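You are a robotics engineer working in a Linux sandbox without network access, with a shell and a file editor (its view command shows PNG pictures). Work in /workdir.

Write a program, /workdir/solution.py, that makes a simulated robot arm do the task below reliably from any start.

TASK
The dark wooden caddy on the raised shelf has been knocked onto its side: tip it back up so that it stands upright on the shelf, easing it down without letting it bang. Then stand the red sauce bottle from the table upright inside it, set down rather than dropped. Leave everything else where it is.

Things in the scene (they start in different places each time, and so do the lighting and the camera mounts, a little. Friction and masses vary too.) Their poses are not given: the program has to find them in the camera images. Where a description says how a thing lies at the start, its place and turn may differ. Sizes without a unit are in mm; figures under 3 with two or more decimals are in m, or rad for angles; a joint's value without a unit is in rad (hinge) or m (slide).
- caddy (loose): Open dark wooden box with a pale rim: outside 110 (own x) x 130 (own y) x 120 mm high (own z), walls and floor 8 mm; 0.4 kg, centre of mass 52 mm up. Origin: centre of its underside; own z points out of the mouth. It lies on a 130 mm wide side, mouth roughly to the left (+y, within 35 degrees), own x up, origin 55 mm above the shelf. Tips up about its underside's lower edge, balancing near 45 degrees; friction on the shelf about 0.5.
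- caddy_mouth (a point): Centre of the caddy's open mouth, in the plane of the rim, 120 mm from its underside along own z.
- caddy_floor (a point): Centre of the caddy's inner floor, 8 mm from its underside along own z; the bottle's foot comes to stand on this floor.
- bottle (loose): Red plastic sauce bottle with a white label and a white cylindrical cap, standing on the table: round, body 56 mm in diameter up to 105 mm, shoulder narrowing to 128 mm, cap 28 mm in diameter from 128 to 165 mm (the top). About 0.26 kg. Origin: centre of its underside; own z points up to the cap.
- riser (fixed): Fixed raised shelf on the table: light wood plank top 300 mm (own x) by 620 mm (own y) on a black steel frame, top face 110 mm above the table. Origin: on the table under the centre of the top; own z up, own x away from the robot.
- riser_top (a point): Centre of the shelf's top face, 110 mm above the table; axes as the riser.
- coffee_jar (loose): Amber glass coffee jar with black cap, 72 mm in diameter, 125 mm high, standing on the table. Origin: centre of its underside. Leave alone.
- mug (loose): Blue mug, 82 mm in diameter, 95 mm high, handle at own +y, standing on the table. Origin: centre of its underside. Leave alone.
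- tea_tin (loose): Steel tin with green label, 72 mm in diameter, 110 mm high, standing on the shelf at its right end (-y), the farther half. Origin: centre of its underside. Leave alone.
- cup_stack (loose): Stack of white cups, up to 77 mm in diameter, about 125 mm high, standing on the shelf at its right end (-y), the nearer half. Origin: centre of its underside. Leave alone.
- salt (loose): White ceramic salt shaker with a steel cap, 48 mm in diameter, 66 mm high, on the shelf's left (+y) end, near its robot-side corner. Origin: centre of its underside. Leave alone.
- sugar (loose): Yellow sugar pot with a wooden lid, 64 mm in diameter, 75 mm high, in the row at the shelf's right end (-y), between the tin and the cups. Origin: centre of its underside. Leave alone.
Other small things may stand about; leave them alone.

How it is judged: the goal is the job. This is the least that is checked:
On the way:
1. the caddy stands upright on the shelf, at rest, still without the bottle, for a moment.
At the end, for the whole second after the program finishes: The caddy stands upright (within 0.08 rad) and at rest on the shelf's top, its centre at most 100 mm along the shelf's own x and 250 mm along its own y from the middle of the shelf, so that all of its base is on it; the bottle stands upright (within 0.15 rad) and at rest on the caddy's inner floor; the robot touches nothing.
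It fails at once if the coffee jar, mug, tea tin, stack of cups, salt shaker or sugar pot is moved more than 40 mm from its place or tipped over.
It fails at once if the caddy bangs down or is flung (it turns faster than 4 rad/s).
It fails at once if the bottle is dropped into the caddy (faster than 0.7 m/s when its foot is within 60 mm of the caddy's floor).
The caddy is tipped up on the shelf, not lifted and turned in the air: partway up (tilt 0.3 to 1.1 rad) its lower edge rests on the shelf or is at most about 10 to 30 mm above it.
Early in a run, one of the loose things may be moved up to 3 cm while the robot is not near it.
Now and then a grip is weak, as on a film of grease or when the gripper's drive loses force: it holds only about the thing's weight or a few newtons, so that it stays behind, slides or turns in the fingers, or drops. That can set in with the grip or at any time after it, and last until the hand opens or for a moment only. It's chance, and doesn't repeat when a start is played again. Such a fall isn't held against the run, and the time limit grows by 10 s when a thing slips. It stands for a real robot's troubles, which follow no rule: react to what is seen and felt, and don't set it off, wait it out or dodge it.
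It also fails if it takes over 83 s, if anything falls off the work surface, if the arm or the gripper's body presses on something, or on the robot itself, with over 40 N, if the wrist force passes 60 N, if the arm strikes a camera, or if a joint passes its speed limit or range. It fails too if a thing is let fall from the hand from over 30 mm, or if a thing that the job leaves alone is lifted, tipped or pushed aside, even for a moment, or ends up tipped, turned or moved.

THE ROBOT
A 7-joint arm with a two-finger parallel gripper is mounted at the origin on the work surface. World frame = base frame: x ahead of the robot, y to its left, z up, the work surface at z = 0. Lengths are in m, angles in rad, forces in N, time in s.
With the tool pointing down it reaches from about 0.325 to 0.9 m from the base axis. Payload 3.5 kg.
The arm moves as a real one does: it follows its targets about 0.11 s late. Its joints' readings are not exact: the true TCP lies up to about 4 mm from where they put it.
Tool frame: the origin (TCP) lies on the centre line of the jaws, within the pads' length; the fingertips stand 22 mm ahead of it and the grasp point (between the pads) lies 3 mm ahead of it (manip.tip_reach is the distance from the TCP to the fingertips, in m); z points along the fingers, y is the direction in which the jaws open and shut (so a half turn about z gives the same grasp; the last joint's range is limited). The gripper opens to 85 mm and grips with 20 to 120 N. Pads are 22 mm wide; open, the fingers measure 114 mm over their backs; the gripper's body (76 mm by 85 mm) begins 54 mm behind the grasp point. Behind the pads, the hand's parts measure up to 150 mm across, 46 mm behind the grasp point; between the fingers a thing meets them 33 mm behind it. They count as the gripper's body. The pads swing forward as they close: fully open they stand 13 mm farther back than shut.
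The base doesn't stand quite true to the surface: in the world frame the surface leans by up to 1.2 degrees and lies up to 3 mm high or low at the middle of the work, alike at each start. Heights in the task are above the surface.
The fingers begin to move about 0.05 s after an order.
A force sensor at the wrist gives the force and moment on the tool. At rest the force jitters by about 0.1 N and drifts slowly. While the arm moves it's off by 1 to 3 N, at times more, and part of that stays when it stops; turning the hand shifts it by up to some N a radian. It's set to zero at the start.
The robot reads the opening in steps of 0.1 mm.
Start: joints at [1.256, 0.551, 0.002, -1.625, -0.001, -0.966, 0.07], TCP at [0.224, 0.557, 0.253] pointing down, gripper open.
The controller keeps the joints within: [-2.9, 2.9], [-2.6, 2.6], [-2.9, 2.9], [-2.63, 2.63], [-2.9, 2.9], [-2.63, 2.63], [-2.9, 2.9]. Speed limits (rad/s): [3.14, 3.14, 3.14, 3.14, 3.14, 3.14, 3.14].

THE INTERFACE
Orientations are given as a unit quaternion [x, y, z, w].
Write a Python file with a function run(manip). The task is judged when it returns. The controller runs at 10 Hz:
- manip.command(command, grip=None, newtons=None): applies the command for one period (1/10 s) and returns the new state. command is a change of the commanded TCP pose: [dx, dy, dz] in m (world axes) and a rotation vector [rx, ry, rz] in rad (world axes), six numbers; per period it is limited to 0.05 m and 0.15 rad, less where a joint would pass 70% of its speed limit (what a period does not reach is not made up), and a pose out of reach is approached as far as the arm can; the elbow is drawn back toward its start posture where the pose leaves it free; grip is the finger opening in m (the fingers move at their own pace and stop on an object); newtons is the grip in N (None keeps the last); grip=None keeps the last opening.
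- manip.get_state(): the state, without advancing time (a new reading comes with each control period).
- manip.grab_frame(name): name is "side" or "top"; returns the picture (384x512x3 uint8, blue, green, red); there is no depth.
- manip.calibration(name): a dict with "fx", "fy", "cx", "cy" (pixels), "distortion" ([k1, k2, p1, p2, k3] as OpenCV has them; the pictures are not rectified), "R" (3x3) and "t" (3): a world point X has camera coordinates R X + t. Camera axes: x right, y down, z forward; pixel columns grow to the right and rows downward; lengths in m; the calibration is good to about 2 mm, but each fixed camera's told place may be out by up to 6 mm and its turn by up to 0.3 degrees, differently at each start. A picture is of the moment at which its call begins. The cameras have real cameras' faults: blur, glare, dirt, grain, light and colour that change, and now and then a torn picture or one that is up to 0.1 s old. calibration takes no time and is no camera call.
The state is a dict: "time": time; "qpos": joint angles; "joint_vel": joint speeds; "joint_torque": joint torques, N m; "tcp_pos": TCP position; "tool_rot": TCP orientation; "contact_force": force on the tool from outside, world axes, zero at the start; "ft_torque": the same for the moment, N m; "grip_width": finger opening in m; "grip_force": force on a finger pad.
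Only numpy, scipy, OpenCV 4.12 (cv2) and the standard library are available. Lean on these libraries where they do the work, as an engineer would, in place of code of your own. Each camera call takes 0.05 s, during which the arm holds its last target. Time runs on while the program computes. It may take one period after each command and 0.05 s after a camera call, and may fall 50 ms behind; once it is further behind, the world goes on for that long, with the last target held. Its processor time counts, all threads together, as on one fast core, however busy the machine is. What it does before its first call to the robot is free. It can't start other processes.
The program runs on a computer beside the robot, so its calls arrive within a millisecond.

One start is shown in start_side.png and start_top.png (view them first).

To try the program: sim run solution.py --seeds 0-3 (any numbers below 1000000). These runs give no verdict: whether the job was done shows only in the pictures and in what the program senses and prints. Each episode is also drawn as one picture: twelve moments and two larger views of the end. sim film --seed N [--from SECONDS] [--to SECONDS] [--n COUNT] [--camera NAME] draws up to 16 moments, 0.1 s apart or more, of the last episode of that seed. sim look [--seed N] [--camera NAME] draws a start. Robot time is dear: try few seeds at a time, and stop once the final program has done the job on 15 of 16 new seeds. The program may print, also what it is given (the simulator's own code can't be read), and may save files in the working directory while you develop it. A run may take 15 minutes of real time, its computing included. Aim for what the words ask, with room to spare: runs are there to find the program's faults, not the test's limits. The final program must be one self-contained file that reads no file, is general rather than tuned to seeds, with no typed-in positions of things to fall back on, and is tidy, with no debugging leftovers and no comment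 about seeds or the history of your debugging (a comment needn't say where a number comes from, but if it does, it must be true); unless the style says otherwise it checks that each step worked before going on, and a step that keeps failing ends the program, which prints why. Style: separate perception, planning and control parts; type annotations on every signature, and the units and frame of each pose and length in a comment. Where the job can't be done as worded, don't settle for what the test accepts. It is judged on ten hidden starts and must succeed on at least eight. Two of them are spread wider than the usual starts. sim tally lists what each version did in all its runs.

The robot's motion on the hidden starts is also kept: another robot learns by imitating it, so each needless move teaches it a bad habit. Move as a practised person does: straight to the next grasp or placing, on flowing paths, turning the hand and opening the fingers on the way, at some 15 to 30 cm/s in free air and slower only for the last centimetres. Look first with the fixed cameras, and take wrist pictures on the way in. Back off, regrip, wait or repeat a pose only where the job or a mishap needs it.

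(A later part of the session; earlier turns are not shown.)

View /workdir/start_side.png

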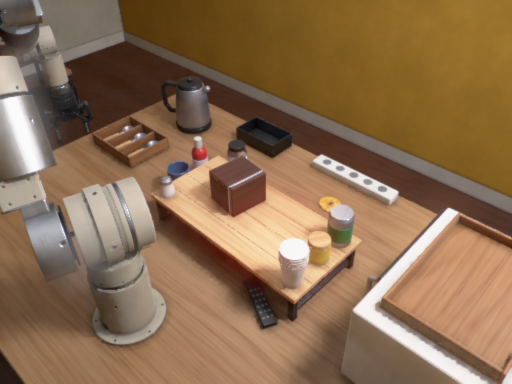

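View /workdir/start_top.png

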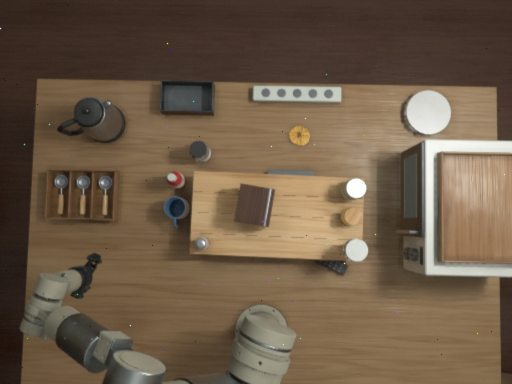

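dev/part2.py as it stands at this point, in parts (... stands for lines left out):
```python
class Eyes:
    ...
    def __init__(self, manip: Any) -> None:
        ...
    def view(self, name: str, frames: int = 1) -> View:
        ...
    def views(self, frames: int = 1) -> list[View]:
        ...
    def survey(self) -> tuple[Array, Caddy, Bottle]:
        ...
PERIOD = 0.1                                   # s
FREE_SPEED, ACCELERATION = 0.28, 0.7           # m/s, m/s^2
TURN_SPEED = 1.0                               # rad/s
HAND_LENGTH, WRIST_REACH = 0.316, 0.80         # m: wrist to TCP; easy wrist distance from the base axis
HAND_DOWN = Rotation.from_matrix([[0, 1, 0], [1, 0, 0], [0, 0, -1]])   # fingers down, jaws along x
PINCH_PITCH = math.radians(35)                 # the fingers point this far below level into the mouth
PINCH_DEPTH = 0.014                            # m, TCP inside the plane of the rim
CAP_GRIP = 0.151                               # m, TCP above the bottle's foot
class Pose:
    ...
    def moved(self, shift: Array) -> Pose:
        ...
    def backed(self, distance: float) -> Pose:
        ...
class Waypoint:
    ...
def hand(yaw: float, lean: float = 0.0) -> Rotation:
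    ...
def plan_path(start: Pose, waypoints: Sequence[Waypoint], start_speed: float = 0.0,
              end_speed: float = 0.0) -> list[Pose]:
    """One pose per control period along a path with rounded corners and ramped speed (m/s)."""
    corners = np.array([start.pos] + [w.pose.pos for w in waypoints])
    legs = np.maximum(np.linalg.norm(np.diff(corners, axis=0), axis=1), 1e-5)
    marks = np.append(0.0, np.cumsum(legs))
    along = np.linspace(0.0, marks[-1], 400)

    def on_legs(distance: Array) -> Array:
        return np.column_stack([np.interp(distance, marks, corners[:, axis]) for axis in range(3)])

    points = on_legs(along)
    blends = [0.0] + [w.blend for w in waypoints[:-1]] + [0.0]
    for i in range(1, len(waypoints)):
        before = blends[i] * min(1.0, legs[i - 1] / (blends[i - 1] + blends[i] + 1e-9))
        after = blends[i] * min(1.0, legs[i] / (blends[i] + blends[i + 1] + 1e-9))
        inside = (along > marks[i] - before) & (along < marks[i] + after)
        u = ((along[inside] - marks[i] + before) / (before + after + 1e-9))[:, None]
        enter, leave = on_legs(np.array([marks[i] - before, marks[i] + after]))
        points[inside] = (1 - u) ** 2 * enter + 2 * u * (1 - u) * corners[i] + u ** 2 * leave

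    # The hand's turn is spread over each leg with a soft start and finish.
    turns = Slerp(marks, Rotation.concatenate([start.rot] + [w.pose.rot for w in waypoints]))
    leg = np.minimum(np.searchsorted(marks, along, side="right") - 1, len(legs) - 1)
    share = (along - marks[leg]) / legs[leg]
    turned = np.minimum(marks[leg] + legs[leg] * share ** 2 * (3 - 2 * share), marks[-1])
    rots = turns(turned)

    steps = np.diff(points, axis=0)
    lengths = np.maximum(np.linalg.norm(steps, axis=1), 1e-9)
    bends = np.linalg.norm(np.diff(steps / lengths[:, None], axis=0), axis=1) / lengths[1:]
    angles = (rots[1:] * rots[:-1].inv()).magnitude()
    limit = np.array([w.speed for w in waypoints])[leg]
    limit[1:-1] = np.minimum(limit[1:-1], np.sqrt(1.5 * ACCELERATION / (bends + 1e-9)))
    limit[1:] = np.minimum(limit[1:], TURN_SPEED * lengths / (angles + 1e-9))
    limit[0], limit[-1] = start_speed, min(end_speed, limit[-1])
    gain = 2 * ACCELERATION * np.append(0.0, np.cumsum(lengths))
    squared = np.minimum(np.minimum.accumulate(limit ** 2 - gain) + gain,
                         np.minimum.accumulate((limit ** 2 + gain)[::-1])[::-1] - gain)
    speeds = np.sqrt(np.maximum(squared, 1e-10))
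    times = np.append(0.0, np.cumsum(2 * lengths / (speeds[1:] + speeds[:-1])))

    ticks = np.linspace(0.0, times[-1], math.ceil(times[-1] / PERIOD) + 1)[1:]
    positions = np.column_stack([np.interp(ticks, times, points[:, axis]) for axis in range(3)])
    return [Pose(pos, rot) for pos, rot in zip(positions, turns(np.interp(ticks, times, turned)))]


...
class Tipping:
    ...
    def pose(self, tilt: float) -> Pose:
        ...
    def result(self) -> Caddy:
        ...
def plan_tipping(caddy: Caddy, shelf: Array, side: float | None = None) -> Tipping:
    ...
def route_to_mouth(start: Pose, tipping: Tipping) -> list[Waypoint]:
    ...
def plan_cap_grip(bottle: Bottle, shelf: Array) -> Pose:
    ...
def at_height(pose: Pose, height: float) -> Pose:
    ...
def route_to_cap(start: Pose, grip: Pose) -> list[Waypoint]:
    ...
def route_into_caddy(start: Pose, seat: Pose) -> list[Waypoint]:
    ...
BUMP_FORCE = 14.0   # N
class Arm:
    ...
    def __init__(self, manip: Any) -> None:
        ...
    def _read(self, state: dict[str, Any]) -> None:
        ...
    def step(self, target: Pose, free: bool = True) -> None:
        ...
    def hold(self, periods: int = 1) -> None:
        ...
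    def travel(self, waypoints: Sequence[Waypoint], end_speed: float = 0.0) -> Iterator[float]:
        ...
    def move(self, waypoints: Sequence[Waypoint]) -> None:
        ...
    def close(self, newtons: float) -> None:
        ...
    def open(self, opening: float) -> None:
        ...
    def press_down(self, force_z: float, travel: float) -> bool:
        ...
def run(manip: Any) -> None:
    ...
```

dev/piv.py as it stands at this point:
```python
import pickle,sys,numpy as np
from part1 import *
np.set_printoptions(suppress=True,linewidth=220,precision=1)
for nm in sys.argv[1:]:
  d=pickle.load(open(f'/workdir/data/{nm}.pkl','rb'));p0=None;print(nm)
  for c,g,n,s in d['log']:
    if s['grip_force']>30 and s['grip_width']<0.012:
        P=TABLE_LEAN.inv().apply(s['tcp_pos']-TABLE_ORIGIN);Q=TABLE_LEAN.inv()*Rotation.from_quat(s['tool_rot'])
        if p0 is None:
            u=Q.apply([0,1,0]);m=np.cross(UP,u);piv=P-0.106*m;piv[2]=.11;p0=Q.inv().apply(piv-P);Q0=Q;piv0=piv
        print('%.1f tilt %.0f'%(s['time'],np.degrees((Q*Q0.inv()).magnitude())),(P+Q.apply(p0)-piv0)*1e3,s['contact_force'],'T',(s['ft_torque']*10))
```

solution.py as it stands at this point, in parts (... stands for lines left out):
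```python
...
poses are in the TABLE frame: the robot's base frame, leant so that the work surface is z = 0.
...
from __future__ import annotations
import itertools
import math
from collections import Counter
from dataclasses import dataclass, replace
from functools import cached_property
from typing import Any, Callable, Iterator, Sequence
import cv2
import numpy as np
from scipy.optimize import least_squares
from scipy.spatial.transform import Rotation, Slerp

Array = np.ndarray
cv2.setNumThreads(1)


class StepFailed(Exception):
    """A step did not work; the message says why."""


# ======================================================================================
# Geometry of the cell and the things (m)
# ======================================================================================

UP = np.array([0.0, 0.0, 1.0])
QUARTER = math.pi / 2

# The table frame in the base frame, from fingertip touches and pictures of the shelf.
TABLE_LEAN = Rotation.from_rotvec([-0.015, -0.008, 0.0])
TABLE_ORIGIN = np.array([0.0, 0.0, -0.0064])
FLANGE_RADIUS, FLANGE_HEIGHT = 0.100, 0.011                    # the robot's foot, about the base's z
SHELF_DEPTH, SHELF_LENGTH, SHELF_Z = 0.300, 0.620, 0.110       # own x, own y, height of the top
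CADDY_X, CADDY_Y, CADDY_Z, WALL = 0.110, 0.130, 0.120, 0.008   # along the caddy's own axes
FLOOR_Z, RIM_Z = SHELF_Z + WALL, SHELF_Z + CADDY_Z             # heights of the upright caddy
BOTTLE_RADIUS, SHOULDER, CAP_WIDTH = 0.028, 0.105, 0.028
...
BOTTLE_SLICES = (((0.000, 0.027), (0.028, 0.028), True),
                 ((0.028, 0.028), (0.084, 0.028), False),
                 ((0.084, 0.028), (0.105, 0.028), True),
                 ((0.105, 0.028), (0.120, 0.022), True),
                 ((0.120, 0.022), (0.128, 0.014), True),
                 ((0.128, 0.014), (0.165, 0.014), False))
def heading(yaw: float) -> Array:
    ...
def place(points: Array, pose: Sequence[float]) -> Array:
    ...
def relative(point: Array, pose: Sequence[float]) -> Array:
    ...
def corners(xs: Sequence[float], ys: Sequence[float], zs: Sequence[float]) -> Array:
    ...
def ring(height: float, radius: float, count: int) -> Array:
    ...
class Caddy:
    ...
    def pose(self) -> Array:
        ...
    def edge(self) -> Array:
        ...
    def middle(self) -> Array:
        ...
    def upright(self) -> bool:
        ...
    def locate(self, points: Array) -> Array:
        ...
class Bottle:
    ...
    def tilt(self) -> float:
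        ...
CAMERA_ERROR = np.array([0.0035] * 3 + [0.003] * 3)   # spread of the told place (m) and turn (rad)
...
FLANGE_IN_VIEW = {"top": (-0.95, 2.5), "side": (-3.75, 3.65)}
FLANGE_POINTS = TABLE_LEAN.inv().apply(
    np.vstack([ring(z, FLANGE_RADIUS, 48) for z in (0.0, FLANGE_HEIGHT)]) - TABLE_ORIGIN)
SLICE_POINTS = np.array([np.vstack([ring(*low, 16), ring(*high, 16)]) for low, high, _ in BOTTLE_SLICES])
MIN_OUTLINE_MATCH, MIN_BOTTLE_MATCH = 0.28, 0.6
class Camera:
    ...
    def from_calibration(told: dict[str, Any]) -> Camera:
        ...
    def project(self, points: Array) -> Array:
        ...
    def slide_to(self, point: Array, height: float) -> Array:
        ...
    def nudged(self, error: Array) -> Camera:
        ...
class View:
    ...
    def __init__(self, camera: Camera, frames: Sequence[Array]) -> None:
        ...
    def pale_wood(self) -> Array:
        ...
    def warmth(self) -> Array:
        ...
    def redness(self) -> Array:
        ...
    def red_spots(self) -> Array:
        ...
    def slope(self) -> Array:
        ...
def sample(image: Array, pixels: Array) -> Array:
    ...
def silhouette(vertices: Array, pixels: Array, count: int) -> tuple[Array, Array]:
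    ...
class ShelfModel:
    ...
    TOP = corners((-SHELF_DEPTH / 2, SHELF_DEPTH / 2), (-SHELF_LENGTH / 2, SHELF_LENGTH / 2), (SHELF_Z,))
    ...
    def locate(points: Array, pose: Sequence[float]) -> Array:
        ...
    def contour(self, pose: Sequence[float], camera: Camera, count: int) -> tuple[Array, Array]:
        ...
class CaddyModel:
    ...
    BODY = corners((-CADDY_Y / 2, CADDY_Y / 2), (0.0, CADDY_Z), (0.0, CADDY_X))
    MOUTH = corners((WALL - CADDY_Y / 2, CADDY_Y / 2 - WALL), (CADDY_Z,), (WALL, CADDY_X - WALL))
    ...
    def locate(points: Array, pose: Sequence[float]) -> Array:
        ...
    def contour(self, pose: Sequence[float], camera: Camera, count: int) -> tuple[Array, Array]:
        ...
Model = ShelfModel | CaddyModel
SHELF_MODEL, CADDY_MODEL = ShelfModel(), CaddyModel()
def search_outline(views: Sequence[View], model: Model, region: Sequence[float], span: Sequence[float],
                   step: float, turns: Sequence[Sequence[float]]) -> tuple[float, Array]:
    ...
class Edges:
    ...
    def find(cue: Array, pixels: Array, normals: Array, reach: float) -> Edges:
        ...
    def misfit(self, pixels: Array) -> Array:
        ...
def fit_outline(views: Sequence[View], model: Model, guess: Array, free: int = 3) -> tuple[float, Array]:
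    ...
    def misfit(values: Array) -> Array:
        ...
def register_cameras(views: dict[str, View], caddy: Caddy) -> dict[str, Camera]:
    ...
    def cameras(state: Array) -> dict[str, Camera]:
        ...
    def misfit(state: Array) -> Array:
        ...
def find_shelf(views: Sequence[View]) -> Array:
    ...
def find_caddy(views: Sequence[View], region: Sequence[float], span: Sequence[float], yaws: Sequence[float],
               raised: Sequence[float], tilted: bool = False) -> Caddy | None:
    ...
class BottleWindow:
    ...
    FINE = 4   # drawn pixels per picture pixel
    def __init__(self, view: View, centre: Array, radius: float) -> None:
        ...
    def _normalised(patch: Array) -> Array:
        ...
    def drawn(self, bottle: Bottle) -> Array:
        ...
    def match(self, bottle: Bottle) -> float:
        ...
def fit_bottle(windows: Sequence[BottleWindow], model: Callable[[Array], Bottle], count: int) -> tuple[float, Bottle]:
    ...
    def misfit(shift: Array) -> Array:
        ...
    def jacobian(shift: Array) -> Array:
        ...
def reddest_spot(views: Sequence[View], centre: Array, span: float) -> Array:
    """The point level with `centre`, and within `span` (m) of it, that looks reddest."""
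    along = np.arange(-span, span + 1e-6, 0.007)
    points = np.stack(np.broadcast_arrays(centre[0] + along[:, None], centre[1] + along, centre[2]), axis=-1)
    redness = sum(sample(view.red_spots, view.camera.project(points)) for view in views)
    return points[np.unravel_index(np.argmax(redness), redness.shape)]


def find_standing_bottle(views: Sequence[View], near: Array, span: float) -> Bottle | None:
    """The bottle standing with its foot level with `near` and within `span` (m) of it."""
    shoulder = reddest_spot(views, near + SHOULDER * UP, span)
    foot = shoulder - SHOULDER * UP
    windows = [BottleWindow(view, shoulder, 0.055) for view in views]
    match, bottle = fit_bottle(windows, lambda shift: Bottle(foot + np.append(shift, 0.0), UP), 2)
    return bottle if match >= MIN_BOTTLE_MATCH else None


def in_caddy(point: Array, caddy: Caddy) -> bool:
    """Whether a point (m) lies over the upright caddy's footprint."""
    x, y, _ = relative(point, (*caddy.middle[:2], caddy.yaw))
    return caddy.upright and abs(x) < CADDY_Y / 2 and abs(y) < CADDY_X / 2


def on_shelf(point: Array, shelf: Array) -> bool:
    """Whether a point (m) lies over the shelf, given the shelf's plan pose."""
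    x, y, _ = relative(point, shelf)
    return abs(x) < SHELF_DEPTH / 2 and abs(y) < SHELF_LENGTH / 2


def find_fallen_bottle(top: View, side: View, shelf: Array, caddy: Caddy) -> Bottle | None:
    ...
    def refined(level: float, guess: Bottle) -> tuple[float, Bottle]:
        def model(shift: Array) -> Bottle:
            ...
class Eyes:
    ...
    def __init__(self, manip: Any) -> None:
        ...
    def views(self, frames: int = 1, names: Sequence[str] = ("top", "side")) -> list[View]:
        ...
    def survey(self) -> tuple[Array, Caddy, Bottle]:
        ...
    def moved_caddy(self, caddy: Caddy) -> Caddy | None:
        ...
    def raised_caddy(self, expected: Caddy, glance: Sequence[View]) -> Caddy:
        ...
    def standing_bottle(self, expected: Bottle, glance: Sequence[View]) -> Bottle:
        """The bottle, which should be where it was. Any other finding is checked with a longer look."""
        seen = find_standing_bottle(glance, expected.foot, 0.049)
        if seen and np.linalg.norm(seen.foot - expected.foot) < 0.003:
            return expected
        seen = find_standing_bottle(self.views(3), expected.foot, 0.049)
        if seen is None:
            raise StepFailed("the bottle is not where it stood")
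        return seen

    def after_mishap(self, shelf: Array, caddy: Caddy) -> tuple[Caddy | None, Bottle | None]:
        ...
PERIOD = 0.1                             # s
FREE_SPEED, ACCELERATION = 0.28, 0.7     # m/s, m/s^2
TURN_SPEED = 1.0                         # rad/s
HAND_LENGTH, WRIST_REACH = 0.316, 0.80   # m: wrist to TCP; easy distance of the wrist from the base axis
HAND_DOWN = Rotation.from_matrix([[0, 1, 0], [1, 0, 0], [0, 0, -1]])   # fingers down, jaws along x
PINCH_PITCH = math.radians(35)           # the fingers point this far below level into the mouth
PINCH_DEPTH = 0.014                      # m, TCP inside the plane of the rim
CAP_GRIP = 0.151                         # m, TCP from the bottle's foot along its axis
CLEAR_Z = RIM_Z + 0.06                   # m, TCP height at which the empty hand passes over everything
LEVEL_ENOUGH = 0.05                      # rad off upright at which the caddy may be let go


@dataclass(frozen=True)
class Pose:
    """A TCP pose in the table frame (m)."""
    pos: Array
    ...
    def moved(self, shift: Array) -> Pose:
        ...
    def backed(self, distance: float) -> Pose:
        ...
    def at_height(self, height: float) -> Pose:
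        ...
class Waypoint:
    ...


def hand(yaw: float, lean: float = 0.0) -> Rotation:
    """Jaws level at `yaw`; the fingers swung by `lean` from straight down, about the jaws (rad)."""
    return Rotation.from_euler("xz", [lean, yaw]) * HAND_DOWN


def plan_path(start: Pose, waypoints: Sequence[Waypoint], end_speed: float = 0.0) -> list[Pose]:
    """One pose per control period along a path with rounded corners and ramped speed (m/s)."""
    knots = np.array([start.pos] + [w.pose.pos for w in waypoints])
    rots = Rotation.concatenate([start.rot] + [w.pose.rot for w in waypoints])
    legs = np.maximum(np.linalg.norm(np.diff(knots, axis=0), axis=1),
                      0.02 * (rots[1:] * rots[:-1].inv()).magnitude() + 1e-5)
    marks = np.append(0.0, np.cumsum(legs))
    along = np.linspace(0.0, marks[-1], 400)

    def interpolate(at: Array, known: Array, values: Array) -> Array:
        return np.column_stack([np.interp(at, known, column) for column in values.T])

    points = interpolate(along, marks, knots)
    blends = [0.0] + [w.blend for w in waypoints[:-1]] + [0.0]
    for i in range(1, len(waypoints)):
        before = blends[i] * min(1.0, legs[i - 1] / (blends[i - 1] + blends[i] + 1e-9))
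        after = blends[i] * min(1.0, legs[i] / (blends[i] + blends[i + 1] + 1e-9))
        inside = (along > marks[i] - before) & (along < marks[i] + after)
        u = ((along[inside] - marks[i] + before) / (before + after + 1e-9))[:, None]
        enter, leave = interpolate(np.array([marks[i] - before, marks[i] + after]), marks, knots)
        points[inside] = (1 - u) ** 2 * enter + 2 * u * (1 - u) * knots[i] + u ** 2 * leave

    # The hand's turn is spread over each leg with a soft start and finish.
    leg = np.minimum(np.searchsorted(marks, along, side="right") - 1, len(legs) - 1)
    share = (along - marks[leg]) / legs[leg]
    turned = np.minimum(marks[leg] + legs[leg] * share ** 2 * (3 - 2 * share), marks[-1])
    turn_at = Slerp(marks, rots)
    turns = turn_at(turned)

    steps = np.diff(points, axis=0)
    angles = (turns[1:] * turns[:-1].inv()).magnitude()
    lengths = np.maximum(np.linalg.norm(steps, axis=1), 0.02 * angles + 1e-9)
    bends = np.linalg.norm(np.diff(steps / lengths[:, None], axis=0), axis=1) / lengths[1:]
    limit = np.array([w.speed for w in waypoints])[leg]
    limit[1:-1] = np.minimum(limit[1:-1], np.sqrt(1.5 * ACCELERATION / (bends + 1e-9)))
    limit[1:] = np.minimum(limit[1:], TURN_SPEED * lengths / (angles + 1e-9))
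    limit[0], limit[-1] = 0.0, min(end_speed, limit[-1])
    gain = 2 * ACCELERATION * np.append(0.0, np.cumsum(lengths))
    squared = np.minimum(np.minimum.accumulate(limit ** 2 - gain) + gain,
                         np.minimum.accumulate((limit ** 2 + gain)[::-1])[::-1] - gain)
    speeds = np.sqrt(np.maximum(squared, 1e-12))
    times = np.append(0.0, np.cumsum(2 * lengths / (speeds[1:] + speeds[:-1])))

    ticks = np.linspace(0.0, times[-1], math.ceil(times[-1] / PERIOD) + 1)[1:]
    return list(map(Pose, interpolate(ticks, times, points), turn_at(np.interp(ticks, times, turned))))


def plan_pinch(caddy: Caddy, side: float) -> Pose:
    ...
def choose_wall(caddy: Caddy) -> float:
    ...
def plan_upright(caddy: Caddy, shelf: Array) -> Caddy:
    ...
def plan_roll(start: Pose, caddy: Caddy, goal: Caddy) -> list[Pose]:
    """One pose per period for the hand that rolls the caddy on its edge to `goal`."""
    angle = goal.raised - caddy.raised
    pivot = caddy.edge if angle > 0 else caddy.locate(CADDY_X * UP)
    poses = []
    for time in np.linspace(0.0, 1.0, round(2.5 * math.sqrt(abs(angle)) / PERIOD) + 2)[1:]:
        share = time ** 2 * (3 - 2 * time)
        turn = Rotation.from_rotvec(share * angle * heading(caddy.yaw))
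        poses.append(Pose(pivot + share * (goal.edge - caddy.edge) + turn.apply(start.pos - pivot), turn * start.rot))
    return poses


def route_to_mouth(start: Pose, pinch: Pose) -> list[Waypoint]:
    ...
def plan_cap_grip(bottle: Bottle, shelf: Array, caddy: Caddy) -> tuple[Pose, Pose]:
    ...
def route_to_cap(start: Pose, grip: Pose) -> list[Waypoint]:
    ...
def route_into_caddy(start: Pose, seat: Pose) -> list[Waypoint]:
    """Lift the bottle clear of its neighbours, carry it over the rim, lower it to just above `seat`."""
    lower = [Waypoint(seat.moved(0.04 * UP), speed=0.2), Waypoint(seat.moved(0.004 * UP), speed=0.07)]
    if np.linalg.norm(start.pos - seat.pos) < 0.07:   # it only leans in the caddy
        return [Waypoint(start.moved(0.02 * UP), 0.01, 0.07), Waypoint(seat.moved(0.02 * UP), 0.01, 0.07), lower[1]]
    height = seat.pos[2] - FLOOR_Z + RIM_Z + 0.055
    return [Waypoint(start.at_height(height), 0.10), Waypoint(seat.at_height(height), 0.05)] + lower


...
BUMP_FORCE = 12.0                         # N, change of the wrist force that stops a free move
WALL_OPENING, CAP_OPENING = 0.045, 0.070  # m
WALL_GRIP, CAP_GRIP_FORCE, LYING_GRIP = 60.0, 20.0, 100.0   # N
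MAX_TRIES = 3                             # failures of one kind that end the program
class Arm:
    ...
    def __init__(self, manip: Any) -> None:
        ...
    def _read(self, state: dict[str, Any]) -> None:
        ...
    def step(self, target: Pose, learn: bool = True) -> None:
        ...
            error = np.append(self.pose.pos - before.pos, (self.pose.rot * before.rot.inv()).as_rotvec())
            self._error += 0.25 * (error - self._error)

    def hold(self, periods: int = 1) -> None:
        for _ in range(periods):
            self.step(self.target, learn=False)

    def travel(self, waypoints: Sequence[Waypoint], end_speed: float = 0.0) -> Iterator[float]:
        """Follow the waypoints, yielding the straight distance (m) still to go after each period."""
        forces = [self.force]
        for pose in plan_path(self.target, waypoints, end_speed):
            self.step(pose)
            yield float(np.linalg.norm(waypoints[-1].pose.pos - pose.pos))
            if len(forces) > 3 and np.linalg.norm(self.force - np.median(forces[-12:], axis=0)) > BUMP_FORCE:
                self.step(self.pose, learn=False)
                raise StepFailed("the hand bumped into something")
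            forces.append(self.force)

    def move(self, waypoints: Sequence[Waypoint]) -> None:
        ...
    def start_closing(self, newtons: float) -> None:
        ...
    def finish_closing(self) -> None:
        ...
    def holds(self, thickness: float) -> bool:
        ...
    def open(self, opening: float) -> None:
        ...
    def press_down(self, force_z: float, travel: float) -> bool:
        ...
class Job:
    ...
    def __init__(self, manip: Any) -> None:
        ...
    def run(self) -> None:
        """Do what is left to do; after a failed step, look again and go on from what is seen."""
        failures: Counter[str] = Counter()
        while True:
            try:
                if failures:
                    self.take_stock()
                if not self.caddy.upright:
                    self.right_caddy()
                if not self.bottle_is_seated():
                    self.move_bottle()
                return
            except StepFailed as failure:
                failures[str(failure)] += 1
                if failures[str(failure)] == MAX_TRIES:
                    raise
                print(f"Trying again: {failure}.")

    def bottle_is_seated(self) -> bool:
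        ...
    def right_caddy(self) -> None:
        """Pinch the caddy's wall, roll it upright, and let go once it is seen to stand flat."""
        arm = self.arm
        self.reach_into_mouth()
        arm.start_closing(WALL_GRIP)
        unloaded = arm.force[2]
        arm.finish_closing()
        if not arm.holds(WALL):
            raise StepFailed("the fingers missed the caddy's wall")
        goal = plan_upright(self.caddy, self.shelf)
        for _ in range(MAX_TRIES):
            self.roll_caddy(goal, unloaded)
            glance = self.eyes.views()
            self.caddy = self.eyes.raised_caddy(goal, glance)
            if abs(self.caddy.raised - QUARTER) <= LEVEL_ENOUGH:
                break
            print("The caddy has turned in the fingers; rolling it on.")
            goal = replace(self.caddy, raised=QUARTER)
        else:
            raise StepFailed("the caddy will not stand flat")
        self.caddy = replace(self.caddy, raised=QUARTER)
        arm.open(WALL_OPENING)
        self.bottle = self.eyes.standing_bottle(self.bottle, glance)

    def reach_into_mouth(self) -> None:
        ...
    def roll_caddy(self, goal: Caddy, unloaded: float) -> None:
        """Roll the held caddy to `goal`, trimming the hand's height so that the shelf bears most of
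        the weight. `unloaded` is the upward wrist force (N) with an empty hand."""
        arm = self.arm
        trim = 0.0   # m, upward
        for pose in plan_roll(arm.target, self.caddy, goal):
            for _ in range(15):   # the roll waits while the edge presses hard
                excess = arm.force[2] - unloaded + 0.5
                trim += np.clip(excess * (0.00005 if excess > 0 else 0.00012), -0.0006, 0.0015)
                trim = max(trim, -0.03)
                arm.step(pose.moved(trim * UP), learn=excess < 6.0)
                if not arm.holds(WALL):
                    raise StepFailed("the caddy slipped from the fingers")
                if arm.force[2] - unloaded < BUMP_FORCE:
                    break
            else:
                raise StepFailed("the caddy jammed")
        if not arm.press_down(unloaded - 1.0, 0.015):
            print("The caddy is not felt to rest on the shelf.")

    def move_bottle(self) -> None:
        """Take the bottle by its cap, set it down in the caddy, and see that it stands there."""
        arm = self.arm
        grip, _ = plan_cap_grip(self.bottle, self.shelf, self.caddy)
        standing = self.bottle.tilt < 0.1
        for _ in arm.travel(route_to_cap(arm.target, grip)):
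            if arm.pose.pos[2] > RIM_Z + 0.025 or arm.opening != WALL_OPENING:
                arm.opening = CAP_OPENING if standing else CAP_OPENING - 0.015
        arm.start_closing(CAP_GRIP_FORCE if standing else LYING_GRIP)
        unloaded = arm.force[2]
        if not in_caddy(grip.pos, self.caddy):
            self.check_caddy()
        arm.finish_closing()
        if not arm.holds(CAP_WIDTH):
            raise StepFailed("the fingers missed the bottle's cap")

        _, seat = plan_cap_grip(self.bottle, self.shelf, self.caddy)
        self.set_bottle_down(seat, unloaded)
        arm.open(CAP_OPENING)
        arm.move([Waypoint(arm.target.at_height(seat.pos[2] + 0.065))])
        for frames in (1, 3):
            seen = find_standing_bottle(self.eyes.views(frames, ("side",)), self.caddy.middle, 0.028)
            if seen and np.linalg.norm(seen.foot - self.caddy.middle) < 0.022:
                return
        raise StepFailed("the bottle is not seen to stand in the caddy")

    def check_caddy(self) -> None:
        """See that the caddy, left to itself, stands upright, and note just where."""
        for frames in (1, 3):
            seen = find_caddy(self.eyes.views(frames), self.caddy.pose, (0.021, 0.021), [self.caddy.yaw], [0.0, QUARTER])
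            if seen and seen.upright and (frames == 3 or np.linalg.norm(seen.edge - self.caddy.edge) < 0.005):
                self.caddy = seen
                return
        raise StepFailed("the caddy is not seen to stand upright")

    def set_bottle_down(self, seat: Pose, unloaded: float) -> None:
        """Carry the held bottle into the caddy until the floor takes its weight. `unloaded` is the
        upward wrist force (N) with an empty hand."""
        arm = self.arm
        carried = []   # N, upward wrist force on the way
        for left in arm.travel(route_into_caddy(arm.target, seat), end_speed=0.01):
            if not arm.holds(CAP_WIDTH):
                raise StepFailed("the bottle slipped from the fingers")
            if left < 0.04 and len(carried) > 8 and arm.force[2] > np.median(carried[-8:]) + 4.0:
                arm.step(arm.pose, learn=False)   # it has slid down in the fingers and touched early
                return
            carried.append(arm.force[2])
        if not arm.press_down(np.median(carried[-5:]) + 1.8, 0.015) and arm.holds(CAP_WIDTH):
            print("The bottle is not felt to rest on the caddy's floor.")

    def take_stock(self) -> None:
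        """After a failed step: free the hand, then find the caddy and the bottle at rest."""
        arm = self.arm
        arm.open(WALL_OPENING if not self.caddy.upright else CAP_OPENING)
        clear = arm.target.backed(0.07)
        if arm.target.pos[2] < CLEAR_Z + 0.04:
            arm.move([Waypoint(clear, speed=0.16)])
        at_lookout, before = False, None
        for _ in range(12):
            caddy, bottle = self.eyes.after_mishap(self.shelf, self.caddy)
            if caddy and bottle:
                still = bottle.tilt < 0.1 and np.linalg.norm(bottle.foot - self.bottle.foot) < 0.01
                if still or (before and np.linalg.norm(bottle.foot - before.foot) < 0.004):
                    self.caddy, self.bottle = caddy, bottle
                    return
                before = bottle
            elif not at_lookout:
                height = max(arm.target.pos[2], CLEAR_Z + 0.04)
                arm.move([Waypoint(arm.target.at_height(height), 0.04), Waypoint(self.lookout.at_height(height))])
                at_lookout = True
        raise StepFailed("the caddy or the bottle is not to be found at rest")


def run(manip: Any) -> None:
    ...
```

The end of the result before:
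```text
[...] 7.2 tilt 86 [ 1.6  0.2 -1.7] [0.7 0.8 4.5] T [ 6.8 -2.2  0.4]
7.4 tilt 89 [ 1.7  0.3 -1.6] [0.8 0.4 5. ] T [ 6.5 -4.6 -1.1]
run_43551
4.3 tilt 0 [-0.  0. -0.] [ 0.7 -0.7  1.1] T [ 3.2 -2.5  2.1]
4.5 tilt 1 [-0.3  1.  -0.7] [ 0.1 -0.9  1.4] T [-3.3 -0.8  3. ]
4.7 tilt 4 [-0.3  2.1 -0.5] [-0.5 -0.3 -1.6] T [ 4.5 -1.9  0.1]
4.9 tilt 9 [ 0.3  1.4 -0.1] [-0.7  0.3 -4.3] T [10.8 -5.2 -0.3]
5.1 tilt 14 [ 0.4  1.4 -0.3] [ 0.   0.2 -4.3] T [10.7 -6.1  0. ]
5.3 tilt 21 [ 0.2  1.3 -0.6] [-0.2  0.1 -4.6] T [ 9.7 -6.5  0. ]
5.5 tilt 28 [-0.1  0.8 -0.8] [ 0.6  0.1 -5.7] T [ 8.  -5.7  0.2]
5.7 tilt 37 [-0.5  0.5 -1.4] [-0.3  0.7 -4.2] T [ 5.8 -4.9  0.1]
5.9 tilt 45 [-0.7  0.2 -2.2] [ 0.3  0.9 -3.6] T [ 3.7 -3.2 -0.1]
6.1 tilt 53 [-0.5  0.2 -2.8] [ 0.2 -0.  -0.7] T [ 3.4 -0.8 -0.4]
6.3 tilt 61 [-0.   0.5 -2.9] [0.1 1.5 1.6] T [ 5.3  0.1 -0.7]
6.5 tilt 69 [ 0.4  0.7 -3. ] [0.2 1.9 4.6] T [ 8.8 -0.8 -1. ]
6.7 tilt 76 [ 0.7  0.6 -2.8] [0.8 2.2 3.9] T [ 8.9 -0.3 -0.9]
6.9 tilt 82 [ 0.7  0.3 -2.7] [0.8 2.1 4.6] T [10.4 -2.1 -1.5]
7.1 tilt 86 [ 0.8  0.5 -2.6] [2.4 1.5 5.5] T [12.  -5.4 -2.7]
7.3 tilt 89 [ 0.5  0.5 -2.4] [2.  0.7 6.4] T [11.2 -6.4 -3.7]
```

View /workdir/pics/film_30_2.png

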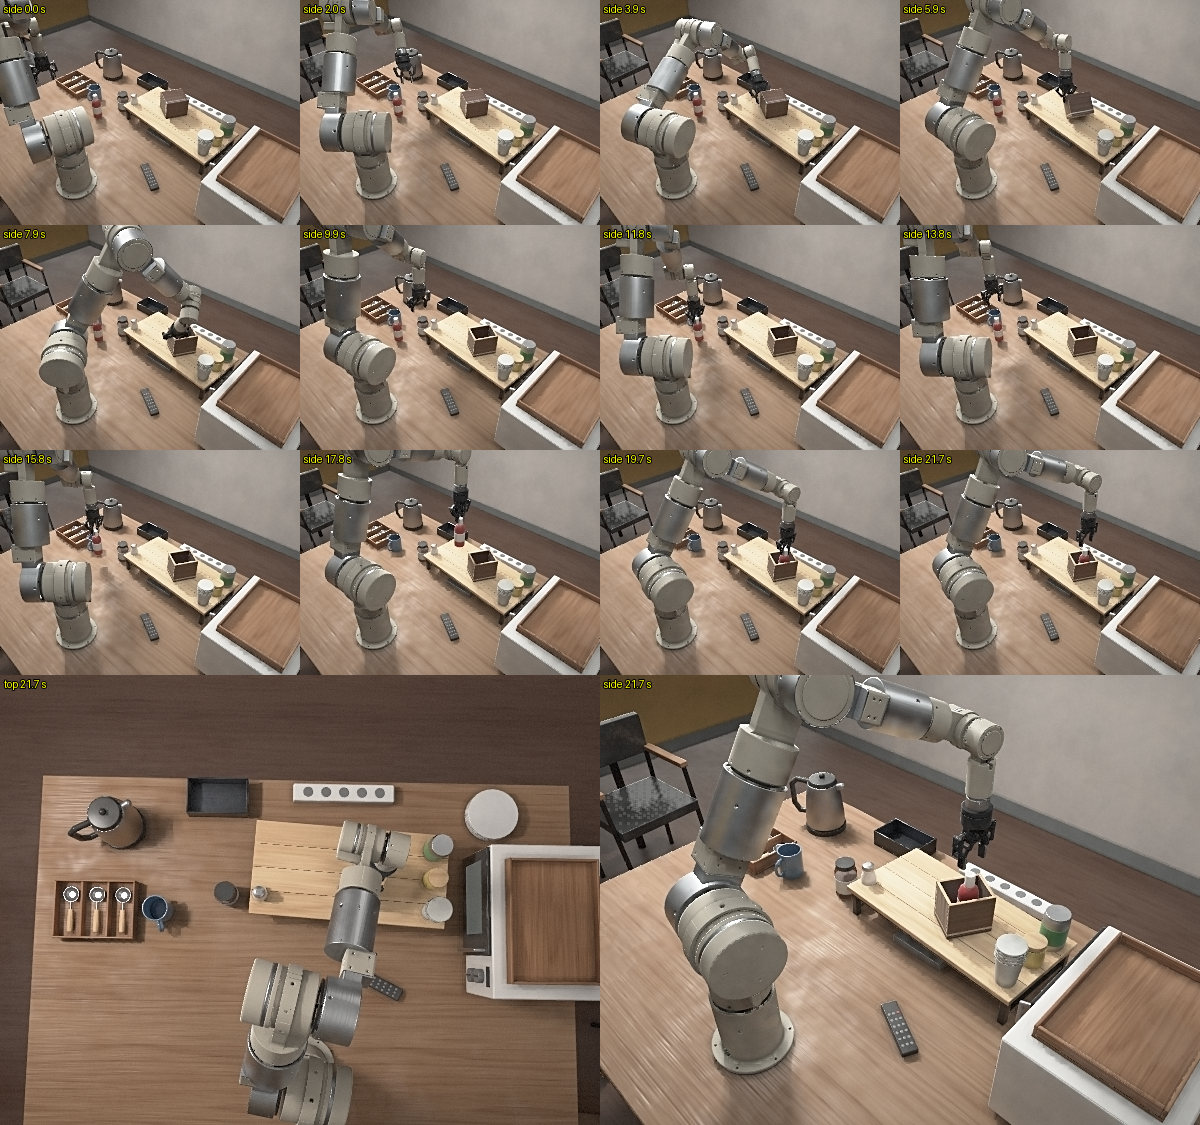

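```bash
cd /workdir; cat > dev/ed.py <<'E'
import sys
def edit(pairs,path='/workdir/solution.py'):
    s=open(path).read()
    for a,b in pairs:
        assert s.count(a)==1,(s.count(a),a)
        s=s.replace(a,b)
    open(path,'w').write(s)
E
cat > dev/e1.py <<'E'
from ed import edit
edit([
('''    """A step did not work; the message says why."""
''','''    """A step did not work; the message says why."""


class Dropped(StepFailed):
    """The bottle has left the fingers, so the hand is already free."""
'''),
('''def find_standing_bottle(views: Sequence[View], near: Array, span: float) -> Bottle | None:
''','''def find_standing_bottle(views: Sequence[View], near: Array, span: float,
                         min_match: float = MIN_BOTTLE_MATCH) -> Bottle | None:
'''),
('''Bottle(foot + np.append(shift, 0.0), UP), 2)
    return bottle if match >= MIN_BOTTLE_MATCH else None
''','''Bottle(foot + np.append(shift, 0.0), UP), 2)
    return bottle if match >= min_match else None


def measure_slide(side: View, expected: Bottle, course: Array) -> float:
    """How far (m) the carried bottle hangs below `expected`; zero if it is not seen. A late picture
    shows it farther back along its level `course` (unit vector), so that is fitted too."""
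    def model(shift: Array) -> Bottle:
        return Bottle(expected.foot - shift[0] * expected.axis - shift[1] * course, expected.axis)

    window = BottleWindow(side, expected.foot + 0.07 * expected.axis, 0.09)
    guess = max(map(np.array, itertools.product((0.0, 0.012, 0.024), (0.0, 0.015, 0.03))),
                key=lambda shift: window.match(model(shift)))
    match, seen = fit_bottle([window], lambda shift: model(guess + shift), 2)
    return float(expected.foot[2] - seen.foot[2]) if match >= MIN_BOTTLE_MATCH else 0.0
'''),
('''        """The bottle, which should be where it was. Any other finding is checked with a longer look."""
        seen = find_standing_bottle(glance, expected.foot, 0.049)
        if seen and np.linalg.norm(seen.foot - expected.foot) < 0.003:
            return expected
        seen = find_standing_bottle(self.views(3), expected.foot, 0.049)
''','''        """The bottle near where it stood, from a longer look unless the glance shows it plainly."""
        seen = (find_standing_bottle(glance, expected.foot, 0.049, min_match=0.85)
                or find_standing_bottle(self.views(3), expected.foot, 0.049))
'''),
('''def plan_path(start: Pose, waypoints: Sequence[Waypoint], end_speed: float = 0.0) -> list[Pose]:''',
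'''def plan_path(start: Pose, waypoints: Sequence[Waypoint], start_speed: float, end_speed: float) -> list[Pose]:'''),
('''limit[0], limit[-1] = 0.0, min''','''limit[0], limit[-1] = start_speed, min'''),
('''    """One pose per period for the hand that rolls the caddy on its edge to `goal`."""''',
'''    """One pose per period for the hand that rolls the caddy on its edge to `goal`. The arc sinks
    a little, so that the give in the grip does not lift the edge off the shelf."""'''),
('''        poses.append(Pose(pivot + share * (goal.edge - caddy.edge) + turn.apply(start.pos - pivot), turn * start.rot))
''','''        shift = share * (goal.edge - caddy.edge) - 0.002 * np.clip((share * angle - 0.1) / 0.3, 0.0, 1.0) * UP
        poses.append(Pose(pivot + shift + turn.apply(start.pos - pivot), turn * start.rot))
'''),
('''    height = seat.pos[2] - FLOOR_Z + RIM_Z + 0.055
    return [Waypoint(start.at_height(height), 0.10), Waypoint(seat.at_height(height), 0.05)] + lower
''','''    rise = [Waypoint(start.at_height(CARRY_Z), 0.10)] if start.pos[2] < CARRY_Z - 0.02 else []
    return rise + [Waypoint(seat.at_height(CARRY_Z), 0.05)] + lower
'''),
('''LEVEL_ENOUGH = 0.05 ''','''CARRY_Z = RIM_Z + CAP_GRIP + 0.055       # m, the same with the bottle, even if it slides in the fingers
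LEVEL_ENOUGH = 0.05 '''),
('''    def travel(self, waypoints: Sequence[Waypoint], end_speed: float = 0.0) -> Iterator[float]:''',
'''    def travel(self, waypoints: Sequence[Waypoint], start_speed: float = 0.0,
               end_speed: float = 0.0) -> Iterator[float]:'''),
('''plan_path(self.target, waypoints, end_speed)''','''plan_path(self.target, waypoints, start_speed, end_speed)'''),
('''        failures: Counter[str] = Counter()
        while True:
            try:
                if failures:
                    self.take_stock()
''','''        failures: Counter[str] = Counter()
        dropped = False
        while True:
            try:
                if failures:
                    self.take_stock(back_off=not dropped)
'''),
('''                    self.move_bottle()
                return
            except StepFailed as failure:
''','''                    self.move_bottle()
                self.leave_caddy()
                return
            except StepFailed as failure:
                dropped = isinstance(failure, Dropped)
'''),
('''                excess = arm.force[2] - unloaded + 0.5
                trim += np.clip(excess * (0.00005 if excess > 0 else 0.00012), -0.0006, 0.0015)
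                trim = max(trim, -0.03)
                arm.step(pose.moved(trim * UP), learn=excess < 6.0)
''','''                push = arm.force[2] - unloaded   # N; the caddy's weight, negative, when it hangs free
                rate = np.interp(push, (-4.0, -0.5, 2.0, 25.0), (-0.0005, 0.0, 0.0, 0.0015))   # m per period
                trim = max(trim + rate, -0.03)
                arm.step(pose.moved(trim * UP), learn=push < 6.0)
'''),
('''        arm.move([Waypoint(arm.target.at_height(seat.pos[2] + 0.065))])
''','''        self.leave_caddy()
'''),
('''    def check_caddy(self)''','''    def leave_caddy(self) -> None:
        """Lift the open hand off the seated bottle's cap, unless it is clear already."""
        height = FLOOR_Z + CAP_GRIP + 0.065
        if self.arm.target.pos[2] < height - 0.01:
            self.arm.move([Waypoint(self.arm.target.at_height(height))])

    def check_caddy(self)'''),
('''        unloaded = arm.force[2]
        if not in_caddy''','''        if not in_caddy'''),
('''self.set_bottle_down(seat, unloaded)''','''self.set_bottle_down(seat)'''),
('''    def set_bottle_down(self, seat: Pose, unloaded: float) -> None:
        """Carry the held bottle into the caddy until the floor takes its weight. `unloaded` is the
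        upward wrist force (N) with an empty hand."""
''','''    def carry_bottle(self, seat: Pose) -> Iterator[float]:
        """Travel to just above `seat` as `Arm.travel` does. A glance on the way shows whether the
        bottle has slid down in the fingers; if so, the hand stops that much higher."""
        arm = self.arm
        way = arm.travel(route_into_caddy(arm.target, seat), end_speed=0.01)
        for left in way:
            yield left
            ahead = (seat.pos - arm.target.pos) * [1.0, 1.0, 0.0]
            if arm.target.pos[2] > CARRY_Z - 0.005 and np.linalg.norm(ahead) < 0.11:
                axis = (arm.pose.rot * seat.rot.inv()).apply(UP)
                slide = measure_slide(self.eyes.views(1, ("side",))[0], Bottle(arm.pose.pos - CAP_GRIP * axis, axis),
                                      ahead / np.linalg.norm(ahead))
                if slide > 0.005:
                    seat = seat.moved(min(slide, 0.035) * UP)
                    way = arm.travel(route_into_caddy(arm.target, seat), start_speed=0.2, end_speed=0.01)
                break
        yield from way

    def set_bottle_down(self, seat: Pose) -> None:
        """Carry the held bottle into the caddy and lower it until the floor takes its weight."""
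'''),
('''        for left in arm.travel(route_into_caddy(arm.target, seat), end_speed=0.01):
            if not arm.holds(CAP_WIDTH):
                raise StepFailed("the bottle slipped from the fingers")
''','''        for left in self.carry_bottle(seat):
            if not arm.holds(CAP_WIDTH):
                raise Dropped("the bottle slipped from the fingers")
'''),
('''    def take_stock(self) -> None:''','''    def take_stock(self, back_off: bool) -> None:'''),
('''        clear = arm.target.backed(0.07)
        if arm.target.pos[2] < CLEAR_Z + 0.04:
            arm.move([Waypoint(clear, speed=0.16)])
''','''        if back_off and arm.target.pos[2] < CLEAR_Z:
            arm.move([Waypoint(arm.target.backed(0.07), speed=0.16)])
'''),
])
E
cd dev; python3 e1.py; cat >> wrap.py <<'E'
_ms=measure_slide
def measure_slide(*a):
    r=_ms(*a);print(' slide %.1f'%(r*1e3));return r
E
cat > roll.py <<'E'
import pickle,sys,numpy as np
for nm in sys.argv[1:]:
    d=pickle.load(open(f'/workdir/data/{nm}.pkl','rb'));L=d['log']
    i=next(i for i,l in enumerate(L) if l[1]==0.0);f0=L[i][3]['contact_force'][2];j=next(j for j in range(i,len(L)) if L[j][1]!=0.0)
    F=[np.linalg.norm(l[3]['contact_force']) for l in L]
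    print(nm,' '.join('%d'%round(l[3]['contact_force'][2]-f0) for l in L[i:j]),'| max %.0f at %.1f'%(max(F),L[int(np.argmax(F))][3]['time']))
E
cd ..; cat solution.py dev/wrap.py > dev/try.py; sim run dev/try.py --seeds 5-12 > dev/out.txt; grep -v drawn dev/out.txt | grep -v -e '^    0.0' -e printed; python3 dev/roll.py $(grep -o 'run_[0-9]*' dev/out.txt)
```

```text
seed 5: ran (18.44 s, 0.09 s of it while the program computed)
  peaks (forces smoothed over 0.04 s; joint_speed as a share of its limit): {'wrist_N': 9.11, 'joint_speed': 0.31}
    3.2  caddy 1 0.77 [ 0.469 -0.158 -0.529  0.   ]
    7.6  caddy 2 0.62 [ 0.465 -0.167 -0.525  1.542]
    7.9  bottle 0.95 [0.94 0.96] [0.587 0.308 0.   ] 
    11.4  caddy 2 0.73 [ 0.467 -0.164 -0.521  1.571]
    14.4  bottle 0.89 [0.89] [ 0.475 -0.087  0.29 ] 
    14.4  slide -5.0
    17.1  bottle 0.75 [0.75] [ 0.442 -0.208  0.118] 
    17.1 Done: the bottle stands in the upright caddy.
    17.1 log run_33909
seed 6: ran (17.47 s, 0.12 s of it while the program computed)
  peaks (forces smoothed over 0.04 s; joint_speed as a share of its limit): {'wrist_N': 8.87, 'joint_speed': 0.33}
    2.7  caddy 1 0.69 [ 0.477 -0.037 -0.263  0.   ]
    7.2  caddy 2 0.65 [ 0.477 -0.044 -0.275  1.545]
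    7.5  bottle 0.95 [0.93 0.96] [0.619 0.34  0.   ] 
    10.6  caddy 2 0.71 [ 0.478 -0.041 -0.266  1.571]
    13.3  bottle 0.93 [0.93] [0.507 0.028 0.292] 
    13.3  slide -6.3
    16.1  bottle 0.89 [0.89] [ 0.465 -0.09   0.118] 
    16.1 Done: the bottle stands in the upright caddy.
    16.1 log run_43296
seed 7: ran (16.85 s)
  peaks (forces smoothed over 0.04 s; joint_speed as a share of its limit): {'wrist_N': 22.06, 'joint_speed': 0.37}
    2.4  caddy 1 0.75 [0.544 0.017 0.127 0.   ]
    6.8  caddy 2 0.64 [0.546 0.011 0.143 1.553]
    7.2  bottle 0.96 [0.95 0.97] [0.56 0.42 0.  ] 
    10.2  caddy 2 0.72 [0.545 0.014 0.142 1.571]
    12.9  bottle 0.88 [0.88] [0.555 0.091 0.286] 
    12.9  slide -0.2
    15.5  bottle 0.81 [0.81] [ 0.557 -0.037  0.118] 
    15.5 Done: the bottle stands in the upright caddy.
    15.5 log run_18108
seed 8: ran (17.86 s, 0.11 s of it while the program computed)
  peaks (forces smoothed over 0.04 s; joint_speed as a share of its limit): {'wrist_N': 8.42, 'joint_speed': 0.3}
    2.8  caddy 1 0.74 [ 0.568 -0.04  -0.171  0.   ]
    7.3  caddy 2 0.62 [ 0.57  -0.044 -0.168  1.575]
    7.6  bottle 0.94 [0.94 0.95] [0.498 0.38  0.   ] 
    10.9  caddy 2 0.71 [ 0.57  -0.044 -0.169  1.571]
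    13.7  bottle 0.88 [0.88] [0.547 0.011 0.291] 
    13.7  slide -5.2
    16.5  bottle 0.91 [0.91] [ 0.566 -0.097  0.118] 
    16.5 Done: the bottle stands in the upright caddy.
    16.5 log run_17240
seed 9: ran (18.44 s, 0.09 s of it while the program computed)
  peaks (forces smoothed over 0.04 s; joint_speed as a share of its limit): {'wrist_N': 8.97, 'joint_speed': 0.36}
    2.8  caddy 1 0.59 [ 0.6   -0.082  0.312  0.   ]
    7.2  caddy 2 0.61 [ 0.605 -0.085  0.305  1.565]
    7.5  bottle 0.92 [ 0.92 -0.02] [0.391 0.398 0.   ] 
    11.1  caddy 2 0.69 [ 0.604 -0.085  0.315  1.571]
    14.3  bottle 0.92 [0.92] [ 0.578 -0.039  0.287] 
    14.3  slide -2.0
    17.1  bottle 0.94 [0.94] [ 0.628 -0.138  0.118] 
    17.1 Done: the bottle stands in the upright caddy.
    17.1 log run_41213
seed 10: ran (18.95 s)
  peaks (forces smoothed over 0.04 s; joint_speed as a share of its limit): {'wrist_N': 10.68, 'joint_speed': 0.37}
    3.0  caddy 1 0.76 [ 0.557 -0.189  0.131  0.   ]
    7.5  caddy 2 0.60 [ 0.559 -0.195  0.125  1.549]
    7.8  bottle 0.94 [0.94 0.35] [0.417 0.315 0.   ] 
    11.3  caddy 2 0.72 [ 0.558 -0.193  0.139  1.571]
    14.6  bottle 0.92 [0.92] [ 0.537 -0.141  0.291] 
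    14.6  slide -5.9
    17.6  bottle 0.95 [0.95] [ 0.569 -0.248  0.118] 
    17.6 Done: the bottle stands in the upright caddy.
    17.6 log run_2115
seed 11: ran (18.63 s, 0.08 s of it while the program computed)
  peaks (forces smoothed over 0.04 s; joint_speed as a share of its limit): {'wrist_N': 9.05, 'joint_speed': 0.32}
    3.0  caddy 1 0.69 [ 0.48  -0.098 -0.502  0.   ]
    7.4  caddy 2 0.62 [ 0.478 -0.106 -0.494  1.535]
    7.7  bottle 0.94 [0.94 0.69] [0.527 0.436 0.   ] 
    11.4  caddy 2 0.71 [ 0.48  -0.101 -0.487  1.571]
    11.4  caddy 2 0.70 [ 0.481 -0.101 -0.49   1.571]
    14.8  bottle 0.92 [0.92] [ 0.468 -0.043  0.293] 
    14.8  slide -7.6
    17.3  bottle 0.76 [0.76] [ 0.463 -0.148  0.118] 
    17.3 Done: the bottle stands in the upright caddy.
    17.3 log run_75239
seed 12: ran (18.06 s, 0.11 s of it while the program computed)
  peaks (forces smoothed over 0.04 s; joint_speed as a share of its limit): {'wrist_N': 10.2, 'joint_speed': 0.36}
    2.8  caddy 1 0.51 [ 0.449 -0.046 -0.486  0.   ]
    7.3  caddy 2 0.62 [ 0.447 -0.053 -0.491  1.526]
    7.6  bottle 0.95 [0.93 0.97] [0.534 0.412 0.   ] 
    11.0  caddy 2 0.69 [ 0.449 -0.05  -0.48   1.571]
    13.9  bottle 0.96 [0.96] [0.451 0.03  0.293] 
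    13.9  slide -7.3
    16.7  bottle 0.89 [0.89] [ 0.429 -0.096  0.118] 
    16.7 Done: the bottle stands in the upright caddy.
    16.7 log run_54499
8 run
run_33909 0 0 1 1 2 3 3 2 0 -1 -1 -1 -2 -2 -1 -2 -2 -2 -3 -3 -3 -3 -3 -2 0 4 6 2 4 7 8 8 7 7 7 11 | max 9 at 7.6
run_43296 0 1 0 1 2 4 3 2 1 1 2 2 2 3 4 4 3 2 3 3 2 2 1 2 4 6 8 4 6 7 8 7 6 7 10 9 | max 9 at 7.1
run_18108 0 1 0 0 1 2 2 1 0 0 0 0 1 1 2 2 2 1 1 1 1 4 4 5 6 4 3 4 7 8 8 7 6 6 9 8 | max 19 at 14.7
run_17240 0 0 0 0 1 3 2 2 0 0 -1 1 0 0 0 0 -1 -1 -2 -3 -2 0 1 2 4 7 6 6 5 6 7 8 8 6 6 5 | max 8 at 6.9
run_41213 0 0 0 0 1 2 1 0 0 0 0 1 1 1 2 3 2 0 1 0 0 0 -1 0 3 6 8 9 9 9 8 8 8 7 6 5 | max 9 at 6.4
run_2115 0 0 0 0 1 2 1 0 0 0 0 0 1 2 2 2 2 1 0 0 0 2 -1 2 5 9 10 10 10 10 8 8 6 6 7 6 | max 10 at 6.5
run_75239 0 0 1 1 2 4 3 3 2 1 1 1 2 2 3 4 4 2 2 1 1 0 1 1 2 4 7 8 5 5 6 8 9 8 6 6 | max 11 at 16.5
run_54499 0 0 1 1 2 4 3 2 1 0 1 2 -1 -1 -1 0 0 0 1 1 2 5 5 7 7 8 6 6 4 5 8 10 11 8 7 5 | max 11 at 7.0
```

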